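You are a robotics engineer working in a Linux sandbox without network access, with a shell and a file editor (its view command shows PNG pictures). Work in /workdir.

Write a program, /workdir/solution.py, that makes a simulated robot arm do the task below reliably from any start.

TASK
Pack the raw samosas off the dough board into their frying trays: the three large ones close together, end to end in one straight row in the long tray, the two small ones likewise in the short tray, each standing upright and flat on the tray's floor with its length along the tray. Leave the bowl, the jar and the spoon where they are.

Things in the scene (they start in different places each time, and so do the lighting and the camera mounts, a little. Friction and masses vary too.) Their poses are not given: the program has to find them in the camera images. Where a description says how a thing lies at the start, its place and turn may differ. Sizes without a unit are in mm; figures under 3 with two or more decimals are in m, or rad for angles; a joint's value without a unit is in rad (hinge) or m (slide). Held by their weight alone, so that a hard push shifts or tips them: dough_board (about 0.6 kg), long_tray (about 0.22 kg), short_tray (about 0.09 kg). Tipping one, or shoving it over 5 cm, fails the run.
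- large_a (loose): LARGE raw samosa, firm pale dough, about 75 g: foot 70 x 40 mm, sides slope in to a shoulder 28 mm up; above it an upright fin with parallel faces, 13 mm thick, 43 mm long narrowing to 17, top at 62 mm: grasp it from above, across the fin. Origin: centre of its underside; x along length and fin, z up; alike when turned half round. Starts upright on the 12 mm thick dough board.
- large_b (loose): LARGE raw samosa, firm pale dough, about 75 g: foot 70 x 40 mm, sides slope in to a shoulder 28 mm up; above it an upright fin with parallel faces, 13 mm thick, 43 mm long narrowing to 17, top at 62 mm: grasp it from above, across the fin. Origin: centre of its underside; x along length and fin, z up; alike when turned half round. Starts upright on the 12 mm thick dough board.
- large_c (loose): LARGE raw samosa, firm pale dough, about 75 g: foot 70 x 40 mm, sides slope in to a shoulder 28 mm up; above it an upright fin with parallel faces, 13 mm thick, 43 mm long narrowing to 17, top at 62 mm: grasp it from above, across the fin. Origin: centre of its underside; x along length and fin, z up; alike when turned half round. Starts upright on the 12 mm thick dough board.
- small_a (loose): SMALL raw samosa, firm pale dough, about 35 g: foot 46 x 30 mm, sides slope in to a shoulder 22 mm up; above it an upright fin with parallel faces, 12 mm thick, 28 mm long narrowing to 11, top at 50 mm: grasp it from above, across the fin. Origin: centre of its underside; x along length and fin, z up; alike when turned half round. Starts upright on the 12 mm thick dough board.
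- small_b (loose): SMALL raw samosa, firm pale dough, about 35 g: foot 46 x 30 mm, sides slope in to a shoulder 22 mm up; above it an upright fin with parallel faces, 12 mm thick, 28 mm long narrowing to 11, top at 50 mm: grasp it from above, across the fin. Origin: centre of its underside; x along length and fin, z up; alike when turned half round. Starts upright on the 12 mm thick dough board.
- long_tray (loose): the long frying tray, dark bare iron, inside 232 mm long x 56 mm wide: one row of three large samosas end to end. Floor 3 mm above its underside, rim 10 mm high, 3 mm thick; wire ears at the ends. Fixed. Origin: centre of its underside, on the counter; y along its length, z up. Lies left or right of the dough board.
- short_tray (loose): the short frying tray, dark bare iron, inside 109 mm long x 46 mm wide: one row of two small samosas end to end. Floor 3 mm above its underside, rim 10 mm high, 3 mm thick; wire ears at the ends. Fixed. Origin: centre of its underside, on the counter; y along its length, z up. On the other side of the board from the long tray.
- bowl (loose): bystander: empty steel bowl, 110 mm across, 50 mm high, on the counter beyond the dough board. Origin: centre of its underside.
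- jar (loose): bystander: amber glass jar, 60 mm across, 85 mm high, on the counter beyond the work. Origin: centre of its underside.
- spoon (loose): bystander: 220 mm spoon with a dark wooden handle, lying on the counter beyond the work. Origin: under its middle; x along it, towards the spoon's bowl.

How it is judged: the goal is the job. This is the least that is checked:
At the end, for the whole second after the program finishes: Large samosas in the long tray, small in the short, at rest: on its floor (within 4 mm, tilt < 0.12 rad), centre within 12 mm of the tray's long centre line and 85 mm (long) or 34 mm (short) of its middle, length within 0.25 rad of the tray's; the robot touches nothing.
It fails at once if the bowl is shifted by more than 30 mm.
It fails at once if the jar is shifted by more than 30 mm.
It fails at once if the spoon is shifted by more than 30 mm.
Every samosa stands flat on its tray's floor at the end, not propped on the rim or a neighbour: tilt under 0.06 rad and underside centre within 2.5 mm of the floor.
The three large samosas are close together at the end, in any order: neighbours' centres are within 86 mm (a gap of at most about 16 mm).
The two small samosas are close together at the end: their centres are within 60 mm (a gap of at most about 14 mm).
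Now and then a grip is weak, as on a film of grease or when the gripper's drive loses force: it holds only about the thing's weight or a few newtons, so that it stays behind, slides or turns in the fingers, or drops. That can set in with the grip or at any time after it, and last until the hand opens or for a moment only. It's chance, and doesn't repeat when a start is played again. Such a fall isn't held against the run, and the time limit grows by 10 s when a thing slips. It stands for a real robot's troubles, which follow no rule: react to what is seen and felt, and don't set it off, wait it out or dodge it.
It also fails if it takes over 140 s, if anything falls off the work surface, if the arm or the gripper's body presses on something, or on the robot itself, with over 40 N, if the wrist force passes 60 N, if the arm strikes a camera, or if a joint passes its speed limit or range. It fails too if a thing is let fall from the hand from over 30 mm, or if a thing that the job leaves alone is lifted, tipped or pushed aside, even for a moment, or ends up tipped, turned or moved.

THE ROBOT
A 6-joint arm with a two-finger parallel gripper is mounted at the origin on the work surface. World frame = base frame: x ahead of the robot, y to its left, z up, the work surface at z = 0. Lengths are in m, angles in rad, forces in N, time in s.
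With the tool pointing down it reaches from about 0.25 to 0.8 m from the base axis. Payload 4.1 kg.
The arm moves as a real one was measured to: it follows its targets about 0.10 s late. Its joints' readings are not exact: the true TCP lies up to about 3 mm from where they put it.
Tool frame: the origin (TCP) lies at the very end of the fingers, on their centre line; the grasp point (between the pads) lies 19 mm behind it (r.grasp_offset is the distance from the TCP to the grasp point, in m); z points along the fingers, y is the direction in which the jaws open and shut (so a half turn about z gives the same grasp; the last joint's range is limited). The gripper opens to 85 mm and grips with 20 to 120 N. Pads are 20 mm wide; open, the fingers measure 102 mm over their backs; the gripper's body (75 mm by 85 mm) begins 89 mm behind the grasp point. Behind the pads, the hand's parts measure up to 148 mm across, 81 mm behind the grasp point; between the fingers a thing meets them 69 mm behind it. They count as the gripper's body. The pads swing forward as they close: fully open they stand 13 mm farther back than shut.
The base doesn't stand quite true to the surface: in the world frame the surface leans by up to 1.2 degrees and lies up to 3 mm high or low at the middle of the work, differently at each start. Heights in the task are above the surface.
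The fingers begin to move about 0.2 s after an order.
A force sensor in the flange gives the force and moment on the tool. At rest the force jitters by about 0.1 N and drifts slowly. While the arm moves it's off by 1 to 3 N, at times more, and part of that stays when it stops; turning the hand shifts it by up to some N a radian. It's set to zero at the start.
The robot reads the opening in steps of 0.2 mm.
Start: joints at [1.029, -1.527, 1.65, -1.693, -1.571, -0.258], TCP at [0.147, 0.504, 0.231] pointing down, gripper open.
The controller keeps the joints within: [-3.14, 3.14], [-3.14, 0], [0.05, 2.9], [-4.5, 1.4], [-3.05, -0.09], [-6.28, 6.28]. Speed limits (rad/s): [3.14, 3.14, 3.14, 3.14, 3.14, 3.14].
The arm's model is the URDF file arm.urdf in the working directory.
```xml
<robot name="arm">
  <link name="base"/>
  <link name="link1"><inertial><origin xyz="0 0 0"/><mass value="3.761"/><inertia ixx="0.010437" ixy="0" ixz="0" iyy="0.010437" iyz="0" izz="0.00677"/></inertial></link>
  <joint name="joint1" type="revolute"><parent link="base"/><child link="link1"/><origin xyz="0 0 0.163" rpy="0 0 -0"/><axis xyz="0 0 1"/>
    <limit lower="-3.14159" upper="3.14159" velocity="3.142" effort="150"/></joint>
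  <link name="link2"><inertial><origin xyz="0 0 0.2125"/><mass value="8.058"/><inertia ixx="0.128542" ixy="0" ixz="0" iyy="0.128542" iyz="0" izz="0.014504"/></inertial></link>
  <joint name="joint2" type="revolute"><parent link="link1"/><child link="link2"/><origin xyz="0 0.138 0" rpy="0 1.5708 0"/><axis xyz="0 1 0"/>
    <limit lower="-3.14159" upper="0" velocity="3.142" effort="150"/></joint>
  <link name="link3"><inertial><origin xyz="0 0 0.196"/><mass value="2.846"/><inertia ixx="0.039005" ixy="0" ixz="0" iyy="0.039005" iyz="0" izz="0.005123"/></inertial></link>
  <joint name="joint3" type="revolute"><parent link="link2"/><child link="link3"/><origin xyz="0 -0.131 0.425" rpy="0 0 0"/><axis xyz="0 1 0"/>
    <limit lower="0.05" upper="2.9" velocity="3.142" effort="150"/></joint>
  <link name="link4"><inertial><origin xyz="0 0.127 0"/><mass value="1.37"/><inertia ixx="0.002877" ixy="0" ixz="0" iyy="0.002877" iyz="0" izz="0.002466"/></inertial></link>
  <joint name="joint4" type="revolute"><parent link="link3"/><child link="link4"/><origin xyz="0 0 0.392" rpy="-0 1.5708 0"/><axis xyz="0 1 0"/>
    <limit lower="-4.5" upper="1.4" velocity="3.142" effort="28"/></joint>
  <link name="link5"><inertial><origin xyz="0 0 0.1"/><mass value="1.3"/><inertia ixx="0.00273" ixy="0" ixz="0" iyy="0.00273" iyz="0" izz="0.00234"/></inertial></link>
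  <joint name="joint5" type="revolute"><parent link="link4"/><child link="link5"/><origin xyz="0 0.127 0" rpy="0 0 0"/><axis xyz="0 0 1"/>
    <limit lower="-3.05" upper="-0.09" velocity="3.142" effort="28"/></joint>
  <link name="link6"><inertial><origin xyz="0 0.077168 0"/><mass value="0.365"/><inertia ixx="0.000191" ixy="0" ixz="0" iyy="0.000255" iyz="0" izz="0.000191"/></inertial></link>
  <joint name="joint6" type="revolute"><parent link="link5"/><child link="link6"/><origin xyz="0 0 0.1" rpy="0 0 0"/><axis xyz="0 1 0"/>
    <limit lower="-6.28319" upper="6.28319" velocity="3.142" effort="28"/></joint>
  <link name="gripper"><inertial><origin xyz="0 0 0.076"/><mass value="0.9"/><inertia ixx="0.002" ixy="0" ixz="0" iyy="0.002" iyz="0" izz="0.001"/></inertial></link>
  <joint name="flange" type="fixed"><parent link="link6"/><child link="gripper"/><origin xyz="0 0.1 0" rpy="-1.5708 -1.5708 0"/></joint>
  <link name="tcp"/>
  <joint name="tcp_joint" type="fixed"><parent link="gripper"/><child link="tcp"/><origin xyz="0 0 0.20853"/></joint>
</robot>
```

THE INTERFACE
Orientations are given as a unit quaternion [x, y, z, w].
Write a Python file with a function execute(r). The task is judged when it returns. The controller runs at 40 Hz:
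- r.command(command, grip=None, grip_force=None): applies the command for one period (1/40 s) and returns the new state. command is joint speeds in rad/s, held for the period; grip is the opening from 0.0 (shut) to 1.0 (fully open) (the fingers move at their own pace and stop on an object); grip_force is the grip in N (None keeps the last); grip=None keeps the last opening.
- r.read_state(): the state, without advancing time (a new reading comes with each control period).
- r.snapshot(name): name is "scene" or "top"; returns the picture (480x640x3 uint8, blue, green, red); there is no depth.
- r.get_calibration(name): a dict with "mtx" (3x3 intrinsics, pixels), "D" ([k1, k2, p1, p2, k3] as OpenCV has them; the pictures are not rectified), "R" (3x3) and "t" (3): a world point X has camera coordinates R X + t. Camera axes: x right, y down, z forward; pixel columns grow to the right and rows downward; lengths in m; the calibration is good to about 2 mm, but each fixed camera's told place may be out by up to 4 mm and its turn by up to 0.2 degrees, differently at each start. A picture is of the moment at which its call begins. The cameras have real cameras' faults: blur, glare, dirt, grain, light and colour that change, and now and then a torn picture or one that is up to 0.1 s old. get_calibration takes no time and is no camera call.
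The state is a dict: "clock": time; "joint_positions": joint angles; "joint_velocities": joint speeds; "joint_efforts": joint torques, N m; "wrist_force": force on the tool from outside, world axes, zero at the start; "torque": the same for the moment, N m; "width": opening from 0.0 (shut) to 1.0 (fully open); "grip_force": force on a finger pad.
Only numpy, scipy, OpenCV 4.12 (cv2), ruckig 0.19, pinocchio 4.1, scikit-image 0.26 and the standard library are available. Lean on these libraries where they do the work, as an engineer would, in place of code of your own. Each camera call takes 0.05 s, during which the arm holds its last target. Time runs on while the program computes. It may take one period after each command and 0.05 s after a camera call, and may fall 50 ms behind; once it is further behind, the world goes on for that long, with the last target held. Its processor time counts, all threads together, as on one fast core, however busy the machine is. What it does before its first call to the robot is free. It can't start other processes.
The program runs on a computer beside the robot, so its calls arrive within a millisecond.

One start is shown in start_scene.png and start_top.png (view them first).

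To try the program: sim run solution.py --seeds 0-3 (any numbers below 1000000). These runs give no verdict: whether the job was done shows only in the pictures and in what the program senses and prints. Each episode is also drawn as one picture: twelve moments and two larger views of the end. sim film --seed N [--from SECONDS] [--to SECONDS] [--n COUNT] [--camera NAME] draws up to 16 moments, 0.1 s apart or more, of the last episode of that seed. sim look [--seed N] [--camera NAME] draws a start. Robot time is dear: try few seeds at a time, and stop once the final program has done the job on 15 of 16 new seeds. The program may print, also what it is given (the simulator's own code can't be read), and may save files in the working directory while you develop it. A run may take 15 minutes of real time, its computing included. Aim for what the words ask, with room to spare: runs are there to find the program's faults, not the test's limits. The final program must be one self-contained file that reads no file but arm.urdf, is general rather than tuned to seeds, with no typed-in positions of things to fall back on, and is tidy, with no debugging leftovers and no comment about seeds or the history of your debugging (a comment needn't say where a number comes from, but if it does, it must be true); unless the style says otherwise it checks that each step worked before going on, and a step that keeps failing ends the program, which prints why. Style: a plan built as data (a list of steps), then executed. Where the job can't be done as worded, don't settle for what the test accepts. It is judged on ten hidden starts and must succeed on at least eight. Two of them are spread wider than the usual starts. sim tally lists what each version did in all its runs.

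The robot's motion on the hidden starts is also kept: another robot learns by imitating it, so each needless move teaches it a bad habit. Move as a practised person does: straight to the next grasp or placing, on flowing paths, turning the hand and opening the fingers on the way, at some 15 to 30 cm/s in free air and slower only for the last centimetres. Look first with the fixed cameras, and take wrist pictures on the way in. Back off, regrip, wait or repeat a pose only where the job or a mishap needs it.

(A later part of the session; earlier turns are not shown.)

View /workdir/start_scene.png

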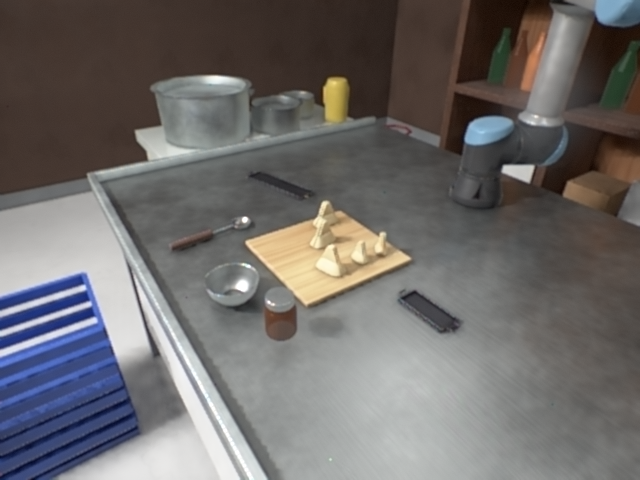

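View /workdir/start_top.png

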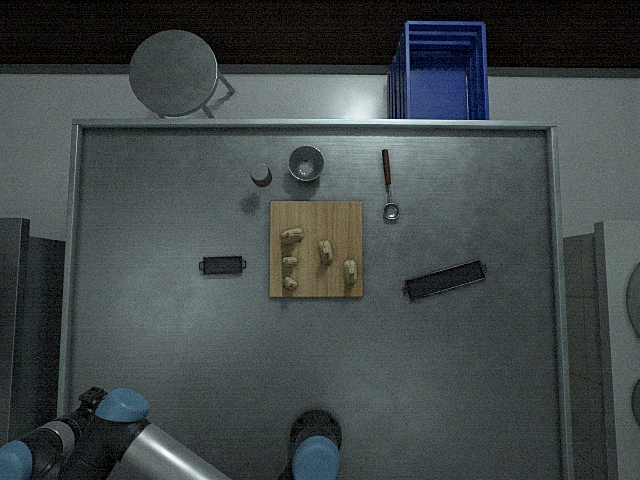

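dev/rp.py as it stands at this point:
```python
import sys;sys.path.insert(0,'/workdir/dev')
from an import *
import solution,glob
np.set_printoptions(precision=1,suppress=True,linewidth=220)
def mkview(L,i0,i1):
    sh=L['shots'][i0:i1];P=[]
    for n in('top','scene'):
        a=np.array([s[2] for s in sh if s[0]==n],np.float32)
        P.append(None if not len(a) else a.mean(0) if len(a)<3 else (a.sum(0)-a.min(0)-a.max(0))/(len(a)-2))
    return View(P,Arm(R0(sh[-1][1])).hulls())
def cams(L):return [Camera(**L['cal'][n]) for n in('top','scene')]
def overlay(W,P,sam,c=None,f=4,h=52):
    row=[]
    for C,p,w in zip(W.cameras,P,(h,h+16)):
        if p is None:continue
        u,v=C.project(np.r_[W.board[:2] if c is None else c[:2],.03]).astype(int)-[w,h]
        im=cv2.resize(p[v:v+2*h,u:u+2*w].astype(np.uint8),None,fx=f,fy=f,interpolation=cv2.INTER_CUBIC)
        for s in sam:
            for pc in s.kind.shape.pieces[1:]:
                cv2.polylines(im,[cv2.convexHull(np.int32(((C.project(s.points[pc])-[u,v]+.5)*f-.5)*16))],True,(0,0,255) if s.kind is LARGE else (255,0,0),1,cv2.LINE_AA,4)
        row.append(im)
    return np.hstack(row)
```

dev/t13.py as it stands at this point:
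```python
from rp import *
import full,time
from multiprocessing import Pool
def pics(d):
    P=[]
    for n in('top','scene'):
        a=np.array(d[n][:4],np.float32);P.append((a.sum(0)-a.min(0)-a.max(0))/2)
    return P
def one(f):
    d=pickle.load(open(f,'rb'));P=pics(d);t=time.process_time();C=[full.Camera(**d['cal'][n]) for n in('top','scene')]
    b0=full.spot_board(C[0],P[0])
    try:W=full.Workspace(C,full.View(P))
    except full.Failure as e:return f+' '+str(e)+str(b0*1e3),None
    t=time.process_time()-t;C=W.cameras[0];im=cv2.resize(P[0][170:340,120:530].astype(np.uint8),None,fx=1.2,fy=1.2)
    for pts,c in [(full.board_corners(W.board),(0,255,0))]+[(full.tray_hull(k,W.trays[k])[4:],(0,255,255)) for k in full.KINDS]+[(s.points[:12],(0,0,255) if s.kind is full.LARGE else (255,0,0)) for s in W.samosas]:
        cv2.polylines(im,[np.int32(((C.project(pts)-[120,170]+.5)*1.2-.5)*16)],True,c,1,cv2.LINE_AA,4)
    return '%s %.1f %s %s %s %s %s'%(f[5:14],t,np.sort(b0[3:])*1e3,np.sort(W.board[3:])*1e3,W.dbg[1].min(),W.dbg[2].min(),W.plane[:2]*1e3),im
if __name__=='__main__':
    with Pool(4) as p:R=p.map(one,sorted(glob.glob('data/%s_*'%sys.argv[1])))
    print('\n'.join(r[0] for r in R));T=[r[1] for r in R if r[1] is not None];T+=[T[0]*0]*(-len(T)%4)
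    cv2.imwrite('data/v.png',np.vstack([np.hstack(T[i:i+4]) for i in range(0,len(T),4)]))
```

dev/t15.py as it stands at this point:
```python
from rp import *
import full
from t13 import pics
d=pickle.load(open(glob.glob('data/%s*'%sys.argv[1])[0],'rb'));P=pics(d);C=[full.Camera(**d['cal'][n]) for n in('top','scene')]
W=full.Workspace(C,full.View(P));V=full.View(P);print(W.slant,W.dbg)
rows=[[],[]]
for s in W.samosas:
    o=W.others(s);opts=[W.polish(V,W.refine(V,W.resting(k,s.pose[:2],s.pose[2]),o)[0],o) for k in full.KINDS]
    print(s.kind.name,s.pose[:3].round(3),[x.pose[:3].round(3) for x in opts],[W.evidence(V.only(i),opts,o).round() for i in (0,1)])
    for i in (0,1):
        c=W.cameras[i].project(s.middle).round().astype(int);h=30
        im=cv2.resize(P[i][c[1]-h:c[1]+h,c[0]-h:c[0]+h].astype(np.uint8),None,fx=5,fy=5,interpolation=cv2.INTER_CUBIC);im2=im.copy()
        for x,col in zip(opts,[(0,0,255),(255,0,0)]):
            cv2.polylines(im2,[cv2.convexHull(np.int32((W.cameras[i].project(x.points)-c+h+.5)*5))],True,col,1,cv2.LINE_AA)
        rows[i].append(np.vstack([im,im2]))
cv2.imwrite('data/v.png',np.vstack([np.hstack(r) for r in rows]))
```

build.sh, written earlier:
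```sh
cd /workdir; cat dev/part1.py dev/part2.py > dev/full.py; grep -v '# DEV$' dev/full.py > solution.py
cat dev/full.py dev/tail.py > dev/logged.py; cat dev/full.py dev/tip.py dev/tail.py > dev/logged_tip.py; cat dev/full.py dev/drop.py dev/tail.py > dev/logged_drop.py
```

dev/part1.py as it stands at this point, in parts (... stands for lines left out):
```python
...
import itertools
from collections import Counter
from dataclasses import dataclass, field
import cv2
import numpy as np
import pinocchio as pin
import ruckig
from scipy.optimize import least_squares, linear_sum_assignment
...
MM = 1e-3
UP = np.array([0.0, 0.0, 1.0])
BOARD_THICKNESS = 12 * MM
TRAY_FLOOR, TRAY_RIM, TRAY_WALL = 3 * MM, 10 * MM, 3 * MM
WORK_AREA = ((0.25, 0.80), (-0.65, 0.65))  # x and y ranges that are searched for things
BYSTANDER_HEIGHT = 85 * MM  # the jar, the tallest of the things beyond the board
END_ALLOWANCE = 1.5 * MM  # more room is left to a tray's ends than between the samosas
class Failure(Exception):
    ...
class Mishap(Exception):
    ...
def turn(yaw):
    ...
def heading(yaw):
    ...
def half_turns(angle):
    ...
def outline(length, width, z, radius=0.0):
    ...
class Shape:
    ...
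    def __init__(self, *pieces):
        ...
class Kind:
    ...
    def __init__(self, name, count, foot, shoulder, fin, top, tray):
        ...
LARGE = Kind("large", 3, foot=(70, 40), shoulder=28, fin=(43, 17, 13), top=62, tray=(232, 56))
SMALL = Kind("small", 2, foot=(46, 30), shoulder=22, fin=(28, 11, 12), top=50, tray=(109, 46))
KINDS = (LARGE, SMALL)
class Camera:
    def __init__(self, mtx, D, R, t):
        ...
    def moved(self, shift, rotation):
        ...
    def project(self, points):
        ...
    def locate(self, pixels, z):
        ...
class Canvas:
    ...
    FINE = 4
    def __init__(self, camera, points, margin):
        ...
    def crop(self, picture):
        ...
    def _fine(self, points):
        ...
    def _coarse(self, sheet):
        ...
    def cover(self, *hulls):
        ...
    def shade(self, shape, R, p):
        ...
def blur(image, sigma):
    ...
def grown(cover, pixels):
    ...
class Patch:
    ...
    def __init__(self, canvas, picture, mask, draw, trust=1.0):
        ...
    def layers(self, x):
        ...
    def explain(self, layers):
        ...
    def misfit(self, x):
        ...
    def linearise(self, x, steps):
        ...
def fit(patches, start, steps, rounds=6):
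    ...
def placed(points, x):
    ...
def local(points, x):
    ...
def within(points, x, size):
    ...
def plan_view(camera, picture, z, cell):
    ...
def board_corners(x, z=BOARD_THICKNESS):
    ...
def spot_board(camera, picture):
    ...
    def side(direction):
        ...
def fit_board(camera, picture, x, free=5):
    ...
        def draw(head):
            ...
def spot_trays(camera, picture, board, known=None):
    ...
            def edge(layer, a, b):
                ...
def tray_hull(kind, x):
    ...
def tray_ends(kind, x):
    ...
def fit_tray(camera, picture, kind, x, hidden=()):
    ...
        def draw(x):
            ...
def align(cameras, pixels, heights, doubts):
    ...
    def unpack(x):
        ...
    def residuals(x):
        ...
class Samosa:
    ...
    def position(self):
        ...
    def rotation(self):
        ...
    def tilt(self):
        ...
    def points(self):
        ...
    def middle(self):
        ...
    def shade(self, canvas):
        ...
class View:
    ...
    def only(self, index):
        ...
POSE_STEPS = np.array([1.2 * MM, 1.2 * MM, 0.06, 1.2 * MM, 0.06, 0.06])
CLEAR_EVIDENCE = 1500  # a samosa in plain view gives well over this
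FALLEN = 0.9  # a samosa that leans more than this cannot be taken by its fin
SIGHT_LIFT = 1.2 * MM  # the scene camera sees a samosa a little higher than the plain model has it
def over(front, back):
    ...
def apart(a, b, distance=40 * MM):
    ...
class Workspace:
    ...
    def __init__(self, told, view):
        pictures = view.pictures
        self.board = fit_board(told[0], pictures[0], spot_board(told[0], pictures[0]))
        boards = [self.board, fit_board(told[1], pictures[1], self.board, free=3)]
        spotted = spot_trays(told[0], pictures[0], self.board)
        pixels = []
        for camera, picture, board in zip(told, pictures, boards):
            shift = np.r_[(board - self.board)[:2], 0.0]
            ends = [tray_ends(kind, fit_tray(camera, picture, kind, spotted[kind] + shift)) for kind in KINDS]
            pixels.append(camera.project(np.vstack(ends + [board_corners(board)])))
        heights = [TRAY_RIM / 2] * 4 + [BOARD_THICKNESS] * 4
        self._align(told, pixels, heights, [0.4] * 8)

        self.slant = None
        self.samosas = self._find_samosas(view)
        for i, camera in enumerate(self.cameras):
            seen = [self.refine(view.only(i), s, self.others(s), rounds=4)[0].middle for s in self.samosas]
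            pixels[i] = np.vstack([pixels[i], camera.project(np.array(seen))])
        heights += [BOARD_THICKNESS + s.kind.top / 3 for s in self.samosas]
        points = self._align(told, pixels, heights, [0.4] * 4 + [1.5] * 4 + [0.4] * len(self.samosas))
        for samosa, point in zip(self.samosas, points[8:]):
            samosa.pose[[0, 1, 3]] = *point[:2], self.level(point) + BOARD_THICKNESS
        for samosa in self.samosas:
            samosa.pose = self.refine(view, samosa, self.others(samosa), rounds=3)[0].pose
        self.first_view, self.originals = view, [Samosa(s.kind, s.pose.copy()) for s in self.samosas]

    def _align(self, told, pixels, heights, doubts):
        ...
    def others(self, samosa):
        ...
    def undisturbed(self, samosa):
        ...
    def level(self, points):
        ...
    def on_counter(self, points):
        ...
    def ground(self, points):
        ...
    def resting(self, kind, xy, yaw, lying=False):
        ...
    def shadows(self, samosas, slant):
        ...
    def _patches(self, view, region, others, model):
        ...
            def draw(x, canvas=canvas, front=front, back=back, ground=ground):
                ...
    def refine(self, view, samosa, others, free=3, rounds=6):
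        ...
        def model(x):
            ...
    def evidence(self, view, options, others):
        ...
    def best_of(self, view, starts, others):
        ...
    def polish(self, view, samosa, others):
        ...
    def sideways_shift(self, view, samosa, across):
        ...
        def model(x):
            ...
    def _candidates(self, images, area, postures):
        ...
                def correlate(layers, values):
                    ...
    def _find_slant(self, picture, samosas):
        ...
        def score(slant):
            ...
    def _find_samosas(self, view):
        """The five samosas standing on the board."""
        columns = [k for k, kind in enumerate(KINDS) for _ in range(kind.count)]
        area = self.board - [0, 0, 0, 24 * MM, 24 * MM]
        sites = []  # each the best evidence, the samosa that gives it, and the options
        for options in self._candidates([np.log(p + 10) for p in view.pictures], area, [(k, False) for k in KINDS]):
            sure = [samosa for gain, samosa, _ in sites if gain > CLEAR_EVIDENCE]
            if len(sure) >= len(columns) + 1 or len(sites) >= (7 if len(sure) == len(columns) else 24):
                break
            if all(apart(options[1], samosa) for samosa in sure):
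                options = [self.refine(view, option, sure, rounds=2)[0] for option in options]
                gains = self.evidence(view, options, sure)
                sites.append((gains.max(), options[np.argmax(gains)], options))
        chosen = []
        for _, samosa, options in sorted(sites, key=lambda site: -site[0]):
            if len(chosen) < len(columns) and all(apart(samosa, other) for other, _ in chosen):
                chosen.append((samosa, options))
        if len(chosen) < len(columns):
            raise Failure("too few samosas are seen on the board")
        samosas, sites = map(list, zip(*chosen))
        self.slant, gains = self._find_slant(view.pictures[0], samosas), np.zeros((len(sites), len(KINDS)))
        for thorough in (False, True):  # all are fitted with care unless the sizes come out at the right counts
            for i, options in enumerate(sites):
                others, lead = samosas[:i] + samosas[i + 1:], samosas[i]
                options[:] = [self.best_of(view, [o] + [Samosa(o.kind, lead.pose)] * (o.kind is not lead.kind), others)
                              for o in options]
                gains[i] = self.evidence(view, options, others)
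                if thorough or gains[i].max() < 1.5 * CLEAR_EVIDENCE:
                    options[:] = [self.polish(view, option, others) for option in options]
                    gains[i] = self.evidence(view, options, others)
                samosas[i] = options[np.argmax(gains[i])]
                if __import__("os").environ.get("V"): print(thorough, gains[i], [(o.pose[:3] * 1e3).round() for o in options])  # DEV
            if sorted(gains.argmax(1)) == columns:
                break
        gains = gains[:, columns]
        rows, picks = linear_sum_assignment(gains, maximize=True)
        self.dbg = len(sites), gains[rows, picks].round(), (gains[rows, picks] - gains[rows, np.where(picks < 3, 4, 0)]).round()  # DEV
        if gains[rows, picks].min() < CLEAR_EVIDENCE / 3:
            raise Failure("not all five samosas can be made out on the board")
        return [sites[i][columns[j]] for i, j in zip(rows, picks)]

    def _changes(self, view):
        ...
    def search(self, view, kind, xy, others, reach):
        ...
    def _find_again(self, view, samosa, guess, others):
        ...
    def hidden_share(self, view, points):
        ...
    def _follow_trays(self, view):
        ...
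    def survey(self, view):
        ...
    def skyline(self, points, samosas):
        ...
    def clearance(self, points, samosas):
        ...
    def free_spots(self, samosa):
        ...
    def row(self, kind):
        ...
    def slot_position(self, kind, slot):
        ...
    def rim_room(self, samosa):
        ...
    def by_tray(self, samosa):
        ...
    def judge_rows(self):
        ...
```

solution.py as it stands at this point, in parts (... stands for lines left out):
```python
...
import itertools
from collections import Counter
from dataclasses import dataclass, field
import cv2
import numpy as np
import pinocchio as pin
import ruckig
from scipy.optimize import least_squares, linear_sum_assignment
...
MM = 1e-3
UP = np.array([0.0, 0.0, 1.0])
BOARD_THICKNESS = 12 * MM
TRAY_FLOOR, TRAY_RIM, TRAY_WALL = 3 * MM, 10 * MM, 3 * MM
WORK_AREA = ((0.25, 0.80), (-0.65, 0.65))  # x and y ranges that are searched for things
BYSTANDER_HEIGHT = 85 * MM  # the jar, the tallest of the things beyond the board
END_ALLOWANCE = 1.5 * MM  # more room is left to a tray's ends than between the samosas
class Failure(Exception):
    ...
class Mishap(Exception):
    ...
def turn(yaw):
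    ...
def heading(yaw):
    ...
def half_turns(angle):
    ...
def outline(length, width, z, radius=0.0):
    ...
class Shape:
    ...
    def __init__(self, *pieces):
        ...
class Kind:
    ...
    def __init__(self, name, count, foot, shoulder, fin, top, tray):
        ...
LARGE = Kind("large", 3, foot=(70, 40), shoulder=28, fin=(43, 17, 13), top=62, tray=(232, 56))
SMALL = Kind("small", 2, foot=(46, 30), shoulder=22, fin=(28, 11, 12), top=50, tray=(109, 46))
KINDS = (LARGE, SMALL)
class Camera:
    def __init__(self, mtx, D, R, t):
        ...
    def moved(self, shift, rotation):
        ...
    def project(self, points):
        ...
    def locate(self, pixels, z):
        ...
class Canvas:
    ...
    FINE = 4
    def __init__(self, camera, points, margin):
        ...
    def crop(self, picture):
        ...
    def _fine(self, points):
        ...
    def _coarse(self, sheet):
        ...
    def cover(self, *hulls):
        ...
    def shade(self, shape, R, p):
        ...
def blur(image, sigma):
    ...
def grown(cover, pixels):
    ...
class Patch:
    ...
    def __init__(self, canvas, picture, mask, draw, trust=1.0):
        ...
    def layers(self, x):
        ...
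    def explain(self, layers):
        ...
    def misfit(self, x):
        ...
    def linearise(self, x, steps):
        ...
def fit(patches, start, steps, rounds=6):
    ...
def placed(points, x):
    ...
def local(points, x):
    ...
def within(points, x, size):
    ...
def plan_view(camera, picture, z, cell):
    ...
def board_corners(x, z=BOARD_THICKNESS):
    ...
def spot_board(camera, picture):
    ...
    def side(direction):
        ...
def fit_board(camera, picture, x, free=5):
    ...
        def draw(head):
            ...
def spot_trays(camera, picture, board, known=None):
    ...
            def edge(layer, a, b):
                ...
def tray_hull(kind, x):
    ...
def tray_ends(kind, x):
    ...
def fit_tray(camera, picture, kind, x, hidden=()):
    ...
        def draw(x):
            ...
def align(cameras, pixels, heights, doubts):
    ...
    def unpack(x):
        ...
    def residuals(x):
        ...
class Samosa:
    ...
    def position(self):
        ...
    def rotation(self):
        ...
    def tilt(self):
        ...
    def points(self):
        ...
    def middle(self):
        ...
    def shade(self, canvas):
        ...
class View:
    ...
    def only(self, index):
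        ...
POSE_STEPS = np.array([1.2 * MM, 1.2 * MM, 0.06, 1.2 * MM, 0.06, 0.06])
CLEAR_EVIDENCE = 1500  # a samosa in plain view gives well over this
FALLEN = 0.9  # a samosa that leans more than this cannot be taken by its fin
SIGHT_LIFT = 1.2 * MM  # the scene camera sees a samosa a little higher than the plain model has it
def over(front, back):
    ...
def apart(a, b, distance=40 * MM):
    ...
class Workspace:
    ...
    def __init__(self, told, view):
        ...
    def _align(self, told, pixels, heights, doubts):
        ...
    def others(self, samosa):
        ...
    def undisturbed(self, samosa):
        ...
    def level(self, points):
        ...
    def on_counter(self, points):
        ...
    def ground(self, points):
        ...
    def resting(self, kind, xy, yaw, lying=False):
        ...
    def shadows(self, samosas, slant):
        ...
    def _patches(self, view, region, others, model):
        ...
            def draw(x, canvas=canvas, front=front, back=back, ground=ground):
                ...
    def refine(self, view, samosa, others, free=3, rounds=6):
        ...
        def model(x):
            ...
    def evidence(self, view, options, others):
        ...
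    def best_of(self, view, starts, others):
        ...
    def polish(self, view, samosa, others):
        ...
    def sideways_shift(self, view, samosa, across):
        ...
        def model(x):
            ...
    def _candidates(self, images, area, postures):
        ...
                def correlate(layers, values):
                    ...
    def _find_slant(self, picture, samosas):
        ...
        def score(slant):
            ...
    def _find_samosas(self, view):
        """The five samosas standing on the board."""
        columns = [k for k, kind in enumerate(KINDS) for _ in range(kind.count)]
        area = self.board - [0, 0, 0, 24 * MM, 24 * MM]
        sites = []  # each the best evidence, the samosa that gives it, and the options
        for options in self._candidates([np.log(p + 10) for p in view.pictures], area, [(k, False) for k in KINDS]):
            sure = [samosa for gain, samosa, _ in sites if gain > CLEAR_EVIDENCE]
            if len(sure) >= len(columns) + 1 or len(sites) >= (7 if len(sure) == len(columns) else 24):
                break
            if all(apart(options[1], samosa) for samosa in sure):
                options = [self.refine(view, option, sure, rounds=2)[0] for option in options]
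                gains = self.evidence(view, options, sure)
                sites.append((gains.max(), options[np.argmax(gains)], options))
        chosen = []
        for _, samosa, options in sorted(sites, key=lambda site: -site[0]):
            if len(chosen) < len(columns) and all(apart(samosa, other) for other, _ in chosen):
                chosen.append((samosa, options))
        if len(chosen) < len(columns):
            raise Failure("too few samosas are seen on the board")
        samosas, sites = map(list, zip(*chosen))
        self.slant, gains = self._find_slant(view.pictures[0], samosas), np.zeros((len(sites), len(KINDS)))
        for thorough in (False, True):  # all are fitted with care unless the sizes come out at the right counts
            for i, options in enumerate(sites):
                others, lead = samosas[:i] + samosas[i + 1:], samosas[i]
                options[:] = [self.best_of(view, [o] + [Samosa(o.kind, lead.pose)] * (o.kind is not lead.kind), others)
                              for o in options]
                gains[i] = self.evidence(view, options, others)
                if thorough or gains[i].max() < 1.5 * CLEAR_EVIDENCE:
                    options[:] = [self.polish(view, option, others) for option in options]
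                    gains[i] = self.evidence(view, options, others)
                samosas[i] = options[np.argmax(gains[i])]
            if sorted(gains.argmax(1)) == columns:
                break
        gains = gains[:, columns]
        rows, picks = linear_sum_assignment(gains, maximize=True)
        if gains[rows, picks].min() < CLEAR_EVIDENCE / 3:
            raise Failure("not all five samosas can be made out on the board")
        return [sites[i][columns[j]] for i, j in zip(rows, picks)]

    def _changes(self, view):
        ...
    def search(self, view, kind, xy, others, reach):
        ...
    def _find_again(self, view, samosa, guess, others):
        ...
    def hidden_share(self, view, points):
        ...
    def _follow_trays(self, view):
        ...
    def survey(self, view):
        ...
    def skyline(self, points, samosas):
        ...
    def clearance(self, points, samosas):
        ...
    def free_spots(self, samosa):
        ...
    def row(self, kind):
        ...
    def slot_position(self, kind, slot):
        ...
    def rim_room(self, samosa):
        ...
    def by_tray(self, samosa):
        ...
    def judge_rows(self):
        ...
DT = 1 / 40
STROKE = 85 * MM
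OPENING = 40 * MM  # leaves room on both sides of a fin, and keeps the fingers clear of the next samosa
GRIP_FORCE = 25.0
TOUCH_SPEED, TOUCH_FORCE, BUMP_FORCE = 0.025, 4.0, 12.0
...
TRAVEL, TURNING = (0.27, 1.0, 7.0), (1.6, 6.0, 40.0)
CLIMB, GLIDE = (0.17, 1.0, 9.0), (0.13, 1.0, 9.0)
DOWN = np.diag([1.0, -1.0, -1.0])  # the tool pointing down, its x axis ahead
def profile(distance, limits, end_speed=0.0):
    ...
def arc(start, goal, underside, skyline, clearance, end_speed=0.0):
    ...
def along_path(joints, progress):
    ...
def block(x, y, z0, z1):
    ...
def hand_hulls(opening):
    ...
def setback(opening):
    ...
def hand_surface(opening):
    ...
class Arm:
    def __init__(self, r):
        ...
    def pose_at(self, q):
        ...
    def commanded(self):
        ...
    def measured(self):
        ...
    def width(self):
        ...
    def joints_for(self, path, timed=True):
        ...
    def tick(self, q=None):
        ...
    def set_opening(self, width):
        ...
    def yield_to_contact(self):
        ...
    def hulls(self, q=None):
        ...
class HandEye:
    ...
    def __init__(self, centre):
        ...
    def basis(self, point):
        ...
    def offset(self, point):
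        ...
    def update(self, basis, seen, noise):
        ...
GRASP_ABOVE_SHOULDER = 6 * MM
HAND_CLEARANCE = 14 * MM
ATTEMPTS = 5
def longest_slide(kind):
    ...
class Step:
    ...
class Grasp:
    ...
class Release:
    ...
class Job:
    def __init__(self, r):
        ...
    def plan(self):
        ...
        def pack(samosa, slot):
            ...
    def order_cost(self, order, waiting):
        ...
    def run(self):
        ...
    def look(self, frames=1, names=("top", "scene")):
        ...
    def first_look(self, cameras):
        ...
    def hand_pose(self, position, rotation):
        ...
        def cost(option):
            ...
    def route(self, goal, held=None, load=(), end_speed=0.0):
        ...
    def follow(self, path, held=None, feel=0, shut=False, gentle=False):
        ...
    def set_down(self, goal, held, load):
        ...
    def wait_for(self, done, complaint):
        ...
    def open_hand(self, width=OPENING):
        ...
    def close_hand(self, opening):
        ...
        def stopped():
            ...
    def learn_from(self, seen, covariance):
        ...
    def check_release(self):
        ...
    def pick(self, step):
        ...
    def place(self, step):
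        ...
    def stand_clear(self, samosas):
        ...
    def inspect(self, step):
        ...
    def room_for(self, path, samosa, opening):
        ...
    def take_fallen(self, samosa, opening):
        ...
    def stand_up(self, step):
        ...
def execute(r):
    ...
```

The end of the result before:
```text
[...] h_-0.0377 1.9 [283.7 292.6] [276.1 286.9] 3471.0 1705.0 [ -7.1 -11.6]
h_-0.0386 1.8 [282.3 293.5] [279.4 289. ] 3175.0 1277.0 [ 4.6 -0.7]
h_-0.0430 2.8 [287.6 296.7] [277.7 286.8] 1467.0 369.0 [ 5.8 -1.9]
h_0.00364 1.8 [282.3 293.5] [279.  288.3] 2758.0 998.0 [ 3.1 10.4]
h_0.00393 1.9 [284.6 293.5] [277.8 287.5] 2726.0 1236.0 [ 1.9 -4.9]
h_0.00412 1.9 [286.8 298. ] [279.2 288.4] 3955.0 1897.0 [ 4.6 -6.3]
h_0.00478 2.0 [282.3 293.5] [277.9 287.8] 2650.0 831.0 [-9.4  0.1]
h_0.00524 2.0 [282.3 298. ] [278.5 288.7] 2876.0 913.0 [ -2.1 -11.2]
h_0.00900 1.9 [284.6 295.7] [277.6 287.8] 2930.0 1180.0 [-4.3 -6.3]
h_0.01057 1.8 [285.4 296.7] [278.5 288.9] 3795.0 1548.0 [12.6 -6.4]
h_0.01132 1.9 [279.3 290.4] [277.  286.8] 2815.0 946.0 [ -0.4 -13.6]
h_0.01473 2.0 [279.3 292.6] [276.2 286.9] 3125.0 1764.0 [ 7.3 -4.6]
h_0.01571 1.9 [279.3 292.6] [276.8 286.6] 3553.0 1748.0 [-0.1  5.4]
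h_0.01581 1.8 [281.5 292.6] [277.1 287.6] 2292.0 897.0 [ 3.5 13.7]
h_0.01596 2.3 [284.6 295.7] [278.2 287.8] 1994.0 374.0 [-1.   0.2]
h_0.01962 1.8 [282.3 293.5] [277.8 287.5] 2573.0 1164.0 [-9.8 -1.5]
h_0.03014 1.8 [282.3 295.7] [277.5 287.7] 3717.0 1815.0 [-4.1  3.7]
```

```bash
cd /workdir && cat > dev/t16.py <<'E'
from rp import *
import full,time
from t13 import pics
from multiprocessing import Pool
def one(f):
    d=pickle.load(open(f,'rb'));P=pics(d);C=[full.Camera(**d['cal'][n]) for n in('top','scene')];V=full.View(P)
    t=time.process_time();W=full.Workspace(C,V);t=time.process_time()-t;out=[]
    for i,s in enumerate(W.samosas):
        o=W.others(s);p=W.polish(V,W.best_of(V,[W.resting(s.kind,s.pose[:2],s.pose[2]+k*np.pi/6) for k in range(6)],o),o);e=W.evidence(V,[s,p],o)
        dy=full.half_turns(p.pose[2]-s.pose[2]);dx=np.linalg.norm(p.pose[:2]-s.pose[:2])*1e3
        if abs(dy)>.08 or dx>1.5: out.append('%s %s %.1fmm %.2f ev %d %d dbg %s %s'%(f[5:16],s.kind.name,dx,dy,*e,W.dbg[1][i],W.dbg[2][i]))
    return out,t,W.dbg[2].min()
if __name__=='__main__':
    with Pool(4) as p:R=p.map(one,sorted(glob.glob('data/[gh]_*')))
    print('\n'.join(l for r in R for l in r[0]));print(len(R),np.percentile([r[1] for r in R],[0,50,90,100]),min(r[2] for r in R))
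E
OMP_NUM_THREADS=1 python dev/t16.py
```

```text
g_179922175 small 0.3mm -0.13 ev 1987 2055 dbg 2717.0 1094.0
g_179922176 small 1.8mm -0.49 ev 2684 2973 dbg 3540.0 1536.0
g_179922176 small 1.1mm 0.20 ev 2998 3071 dbg 3376.0 2715.0
g_179922177 small 2.3mm -0.51 ev 3365 3348 dbg 3935.0 1404.0
g_179922177 large 2.2mm -0.03 ev 3305 3366 dbg 3307.0 1971.0
h_-0.00042. small 0.8mm -0.14 ev 3121 3294 dbg 3723.0 1705.0
h_-0.00181. small 4.5mm -0.54 ev 2385 3035 dbg 2766.0 436.0
h_-0.00419. small 0.3mm 0.12 ev 2824 2915 dbg 2939.0 950.0
h_-0.01276. small 0.3mm 0.08 ev 3309 3276 dbg 4389.0 2194.0
h_-0.01699. small 0.6mm 0.16 ev 3010 3010 dbg 3225.0 1194.0
h_-0.02339. large 0.9mm -0.14 ev 2540 2513 dbg 1849.0 938.0
h_0.00412.p small 1.5mm -0.01 ev 3608 3642 dbg 3955.0 2113.0
h_0.01571.p large 2.1mm 0.02 ev 6680 6705 dbg 6469.0 4425.0
72 [1.7 1.9 2.2 2.8] 358.0
```

```bash
cd /workdir && python - <<'E'
s=open('dev/part1.py').read()
old=s[s.index("        for thorough in (False, True)"):s.index("            if sorted(gains.argmax(1))")]
new='''        for thorough in (False, True):  # all are fitted with care unless the sizes come out at the right counts
            for i, options in enumerate(sites):
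                others = samosas[:i] + samosas[i + 1:]
                options[:] = [self.refine(view, option, others, rounds=3)[0] for option in options]
                gains[i] = self.evidence(view, options, others)
                if thorough or gains[i].max() < 1.5 * CLEAR_EVIDENCE or gains[i].min() > 0.7 * gains[i].max():
                    options[:] = [self.polish(view, option, others) for option in options]
                    gains[i] = self.evidence(view, options, others)
                samosas[i] = options[np.argmax(gains[i])]
                if __import__("os").environ.get("V"): print(thorough, gains[i], [(o.pose[:3] * 1e3).round() for o in options])  # DEV
'''
s=s.replace(old,new)
old='''        for samosa in self.samosas:
            samosa.pose = self.refine(view, samosa, self.others(samosa), rounds=3)[0].pose
'''
new='''        for samosa in self.samosas:
            starts = [Samosa(samosa.kind, samosa.pose + [0, 0, yaw, 0, 0, 0]) for yaw in (0.0, -0.45, 0.45)]
            samosa.pose = self.best_of(view, starts, self.others(samosa)).pose
'''
assert old in s
s=s.replace(old,new)
open('dev/part1.py','w').write(s)
E
sh dev/build.sh; export OMP_NUM_THREADS=1; V=1 python dev/t15.py h_-0.00181; python dev/t16.py
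```

```text
False [4459.3 1765.3] [array([455.,  25., -44.]), array([ 446.,   25., -131.])]
False [1814.7 3756. ] [array([ 640.,  -47., 3107.]), array([ 657.,  -52., 1418.])]
False [3565.7 2403.4] [array([ 568.,  -52., 1520.]), array([ 568.,  -60., 1975.])]
False [2320.1 3108.9] [array([ 557.,   37., 1360.]), array([ 559.,   35., 1862.])]
False [ 930.4 3358. ] [array([ 615.,   93., -216.]), array([631.,  89., 835.])]
True [4887.8 3031.8] [array([455.,  25., -36.]), array([465.,  20., 128.])]
True [4273.4 3184. ] [array([ 651.,  -47., 4415.]), array([ 656.,  -54., 1383.])]
True [3424.3 2633.4] [array([ 568.,  -52., 1498.]), array([ 565.,  -63., 2057.])]
True [2352.7 3348.8] [array([ 557.,   37., 1359.]), array([ 559.,   35., 1848.])]
True [1314.8 2454.4] [array([ 615.,   99., -468.]), array([630.,  89., 841.])]
[-1.6  0.3] (5, array([4888., 4273., 3424., 3349., 2454.]), array([1856., 1089.,  791.,  996., 1140.]))
large [ 0.5  0.  -0. ] [array([ 0.5,  0. , -0. ]), array([0.5, 0. , 0.1])] [array([1586., 1223.]), array([3392., 1799.])]
large [ 0.7 -0.   4.4] [array([ 0.7, -0. ,  4.4]), array([ 0.7, -0.1,  4.5])] [array([1180.,  466.]), array([3210., 2558.])]
large [ 0.6 -0.1  1.5] [array([ 0.6, -0.1,  1.5]), array([ 0.6, -0.1,  1.7])] [array([792., 204.]), array([2985., 2573.])]
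small [0.6 0.  1.8] [array([0.6, 0. , 1.4]), array([0.6, 0. , 1.8])] [array([586., 990.]), array([1694., 2643.])]
small [0.6 0.1 0.8] [array([0.6, 0.1, 0.9]), array([0.6, 0.1, 0.8])] [array([742., 973.]), array([ 786., 1713.])]
g_179922175 small 3.5mm -0.07 ev 2641 2748 dbg 3246.0 1538.0
g_179922177 small 2.5mm -0.66 ev 3432 3433 dbg 4120.0 2482.0
g_179922177 large 1.9mm -0.02 ev 3398 3406 dbg 3307.0 2332.0
g_179922179 small 0.3mm 0.10 ev 3306 3270 dbg 4959.0 2813.0
h_-0.00038. small 1.7mm 0.06 ev 2954 2912 dbg 4110.0 1437.0
h_-0.00419. small 0.4mm 0.09 ev 2561 2557 dbg 2729.0 2051.0
h_-0.01276. small 0.1mm 0.10 ev 3313 3303 dbg 4367.0 2157.0
h_-0.01699. small 0.7mm 0.15 ev 3032 3044 dbg 4046.0 3286.0
h_-0.02013. small 1.9mm 0.04 ev 3636 3631 dbg 5010.0 3117.0
h_-0.02181. small 1.8mm 0.02 ev 2337 2360 dbg 2902.0 940.0
h_-0.02339. large 0.8mm -0.12 ev 2556 2501 dbg 1808.0 805.0
h_-0.02389. large 1.7mm 0.01 ev 5680 5693 dbg 5213.0 2509.0
h_-0.02391. large 1.7mm 0.01 ev 6422 6332 dbg 5671.0 2684.0
h_0.00412.p small 1.6mm -0.03 ev 3615 3651 dbg 3981.0 2152.0
h_0.01571.p large 1.6mm 0.00 ev 6659 6674 dbg 6469.0 4600.0
72 [1.8 2.1 2.7 5.7] 247.0
```

```bash
cd /workdir && python - <<'E'
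s=open('dev/part1.py').read()
old='''                others = samosas[:i] + samosas[i + 1:]
                options[:] = [self.refine(view, option, others, rounds=3)[0] for option in options]
'''
new='''                others, lead = samosas[:i] + samosas[i + 1:], samosas[i]
                starts = [[o] if o.kind is lead.kind else [o, Samosa(o.kind, lead.pose)] for o in options]
                options[:] = [self.best_of(view, group, others) for group in starts]
'''
assert old in s
s=s.replace(old,new)
open('dev/part1.py','w').write(s)
E
sh dev/build.sh; awk 'length>120' solution.py; export OMP_NUM_THREADS=1; V=1 python dev/t15.py h_-0.00181; python dev/t16.py; python dev/t13.py h | awk '{print $1,$2}' | sort -k2 -n | tail -3
```

View /workdir/data/v.png

```text
False [4459.3 1772.2] [array([455.,  25., -44.]), array([454.,  23., -43.])]
False [4156.  3069.7] [array([ 652.,  -49., 1263.]), array([ 656.,  -53., 1399.])]
False [3408.1 2535.5] [array([ 568.,  -52., 1483.]), array([ 565.,  -63., 2049.])]
False [2349.2 3105.4] [array([ 557.,   37., 1361.]), array([ 559.,   35., 1854.])]
False [ 954.  3316.6] [array([ 614.,   93., -221.]), array([631.,  89., 814.])]
[-1.6  0.3] (5, array([4459., 4156., 3408., 3105., 3317.]), array([2687., 1086.,  873.,  756., 2363.]))
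large [ 0.5  0.  -0. ] [array([ 0.5,  0. , -0. ]), array([0.5, 0. , 0.1])] [array([1585., 1234.]), array([3308., 1814.])]
large [ 0.7 -0.   1.3] [array([ 0.7, -0. ,  1.2]), array([ 0.7, -0. ,  1.3])] [array([1180.,  724.]), array([3249., 2688.])]
large [ 0.6 -0.1  1.5] [array([ 0.6, -0.1,  1.5]), array([ 0.6, -0.1,  1.8])] [array([782., 206.]), array([3035., 2649.])]
small [0.6 0.  1.8] [array([0.6, 0. , 1.3]), array([0.6, 0. , 1.8])] [array([603., 978.]), array([1701., 2644.])]
small [0.6 0.1 0.8] [array([0.6, 0.1, 0.8]), array([0.6, 0.1, 0.8])] [array([746., 974.]), array([ 714., 1722.])]
g_179922175 small 3.6mm -0.07 ev 2690 2800 dbg 3145.0 1431.0
g_179922177 small 2.6mm -0.63 ev 3477 3426 dbg 3935.0 1404.0
g_179922177 large 2.0mm -0.03 ev 3400 3402 dbg 3307.0 1971.0
h_-0.02013. small 1.9mm 0.04 ev 3631 3635 dbg 4439.0 1890.0
h_-0.02339. large 0.7mm -0.13 ev 2541 2512 dbg 1849.0 938.0
h_0.01571.p large 2.1mm 0.02 ev 6680 6705 dbg 6469.0 4425.0
72 [2.  2.2 2.8 4.2] 342.0
h_-0.0233 3.3
h_-0.0430 3.7
h_-0.0018 4.5
```

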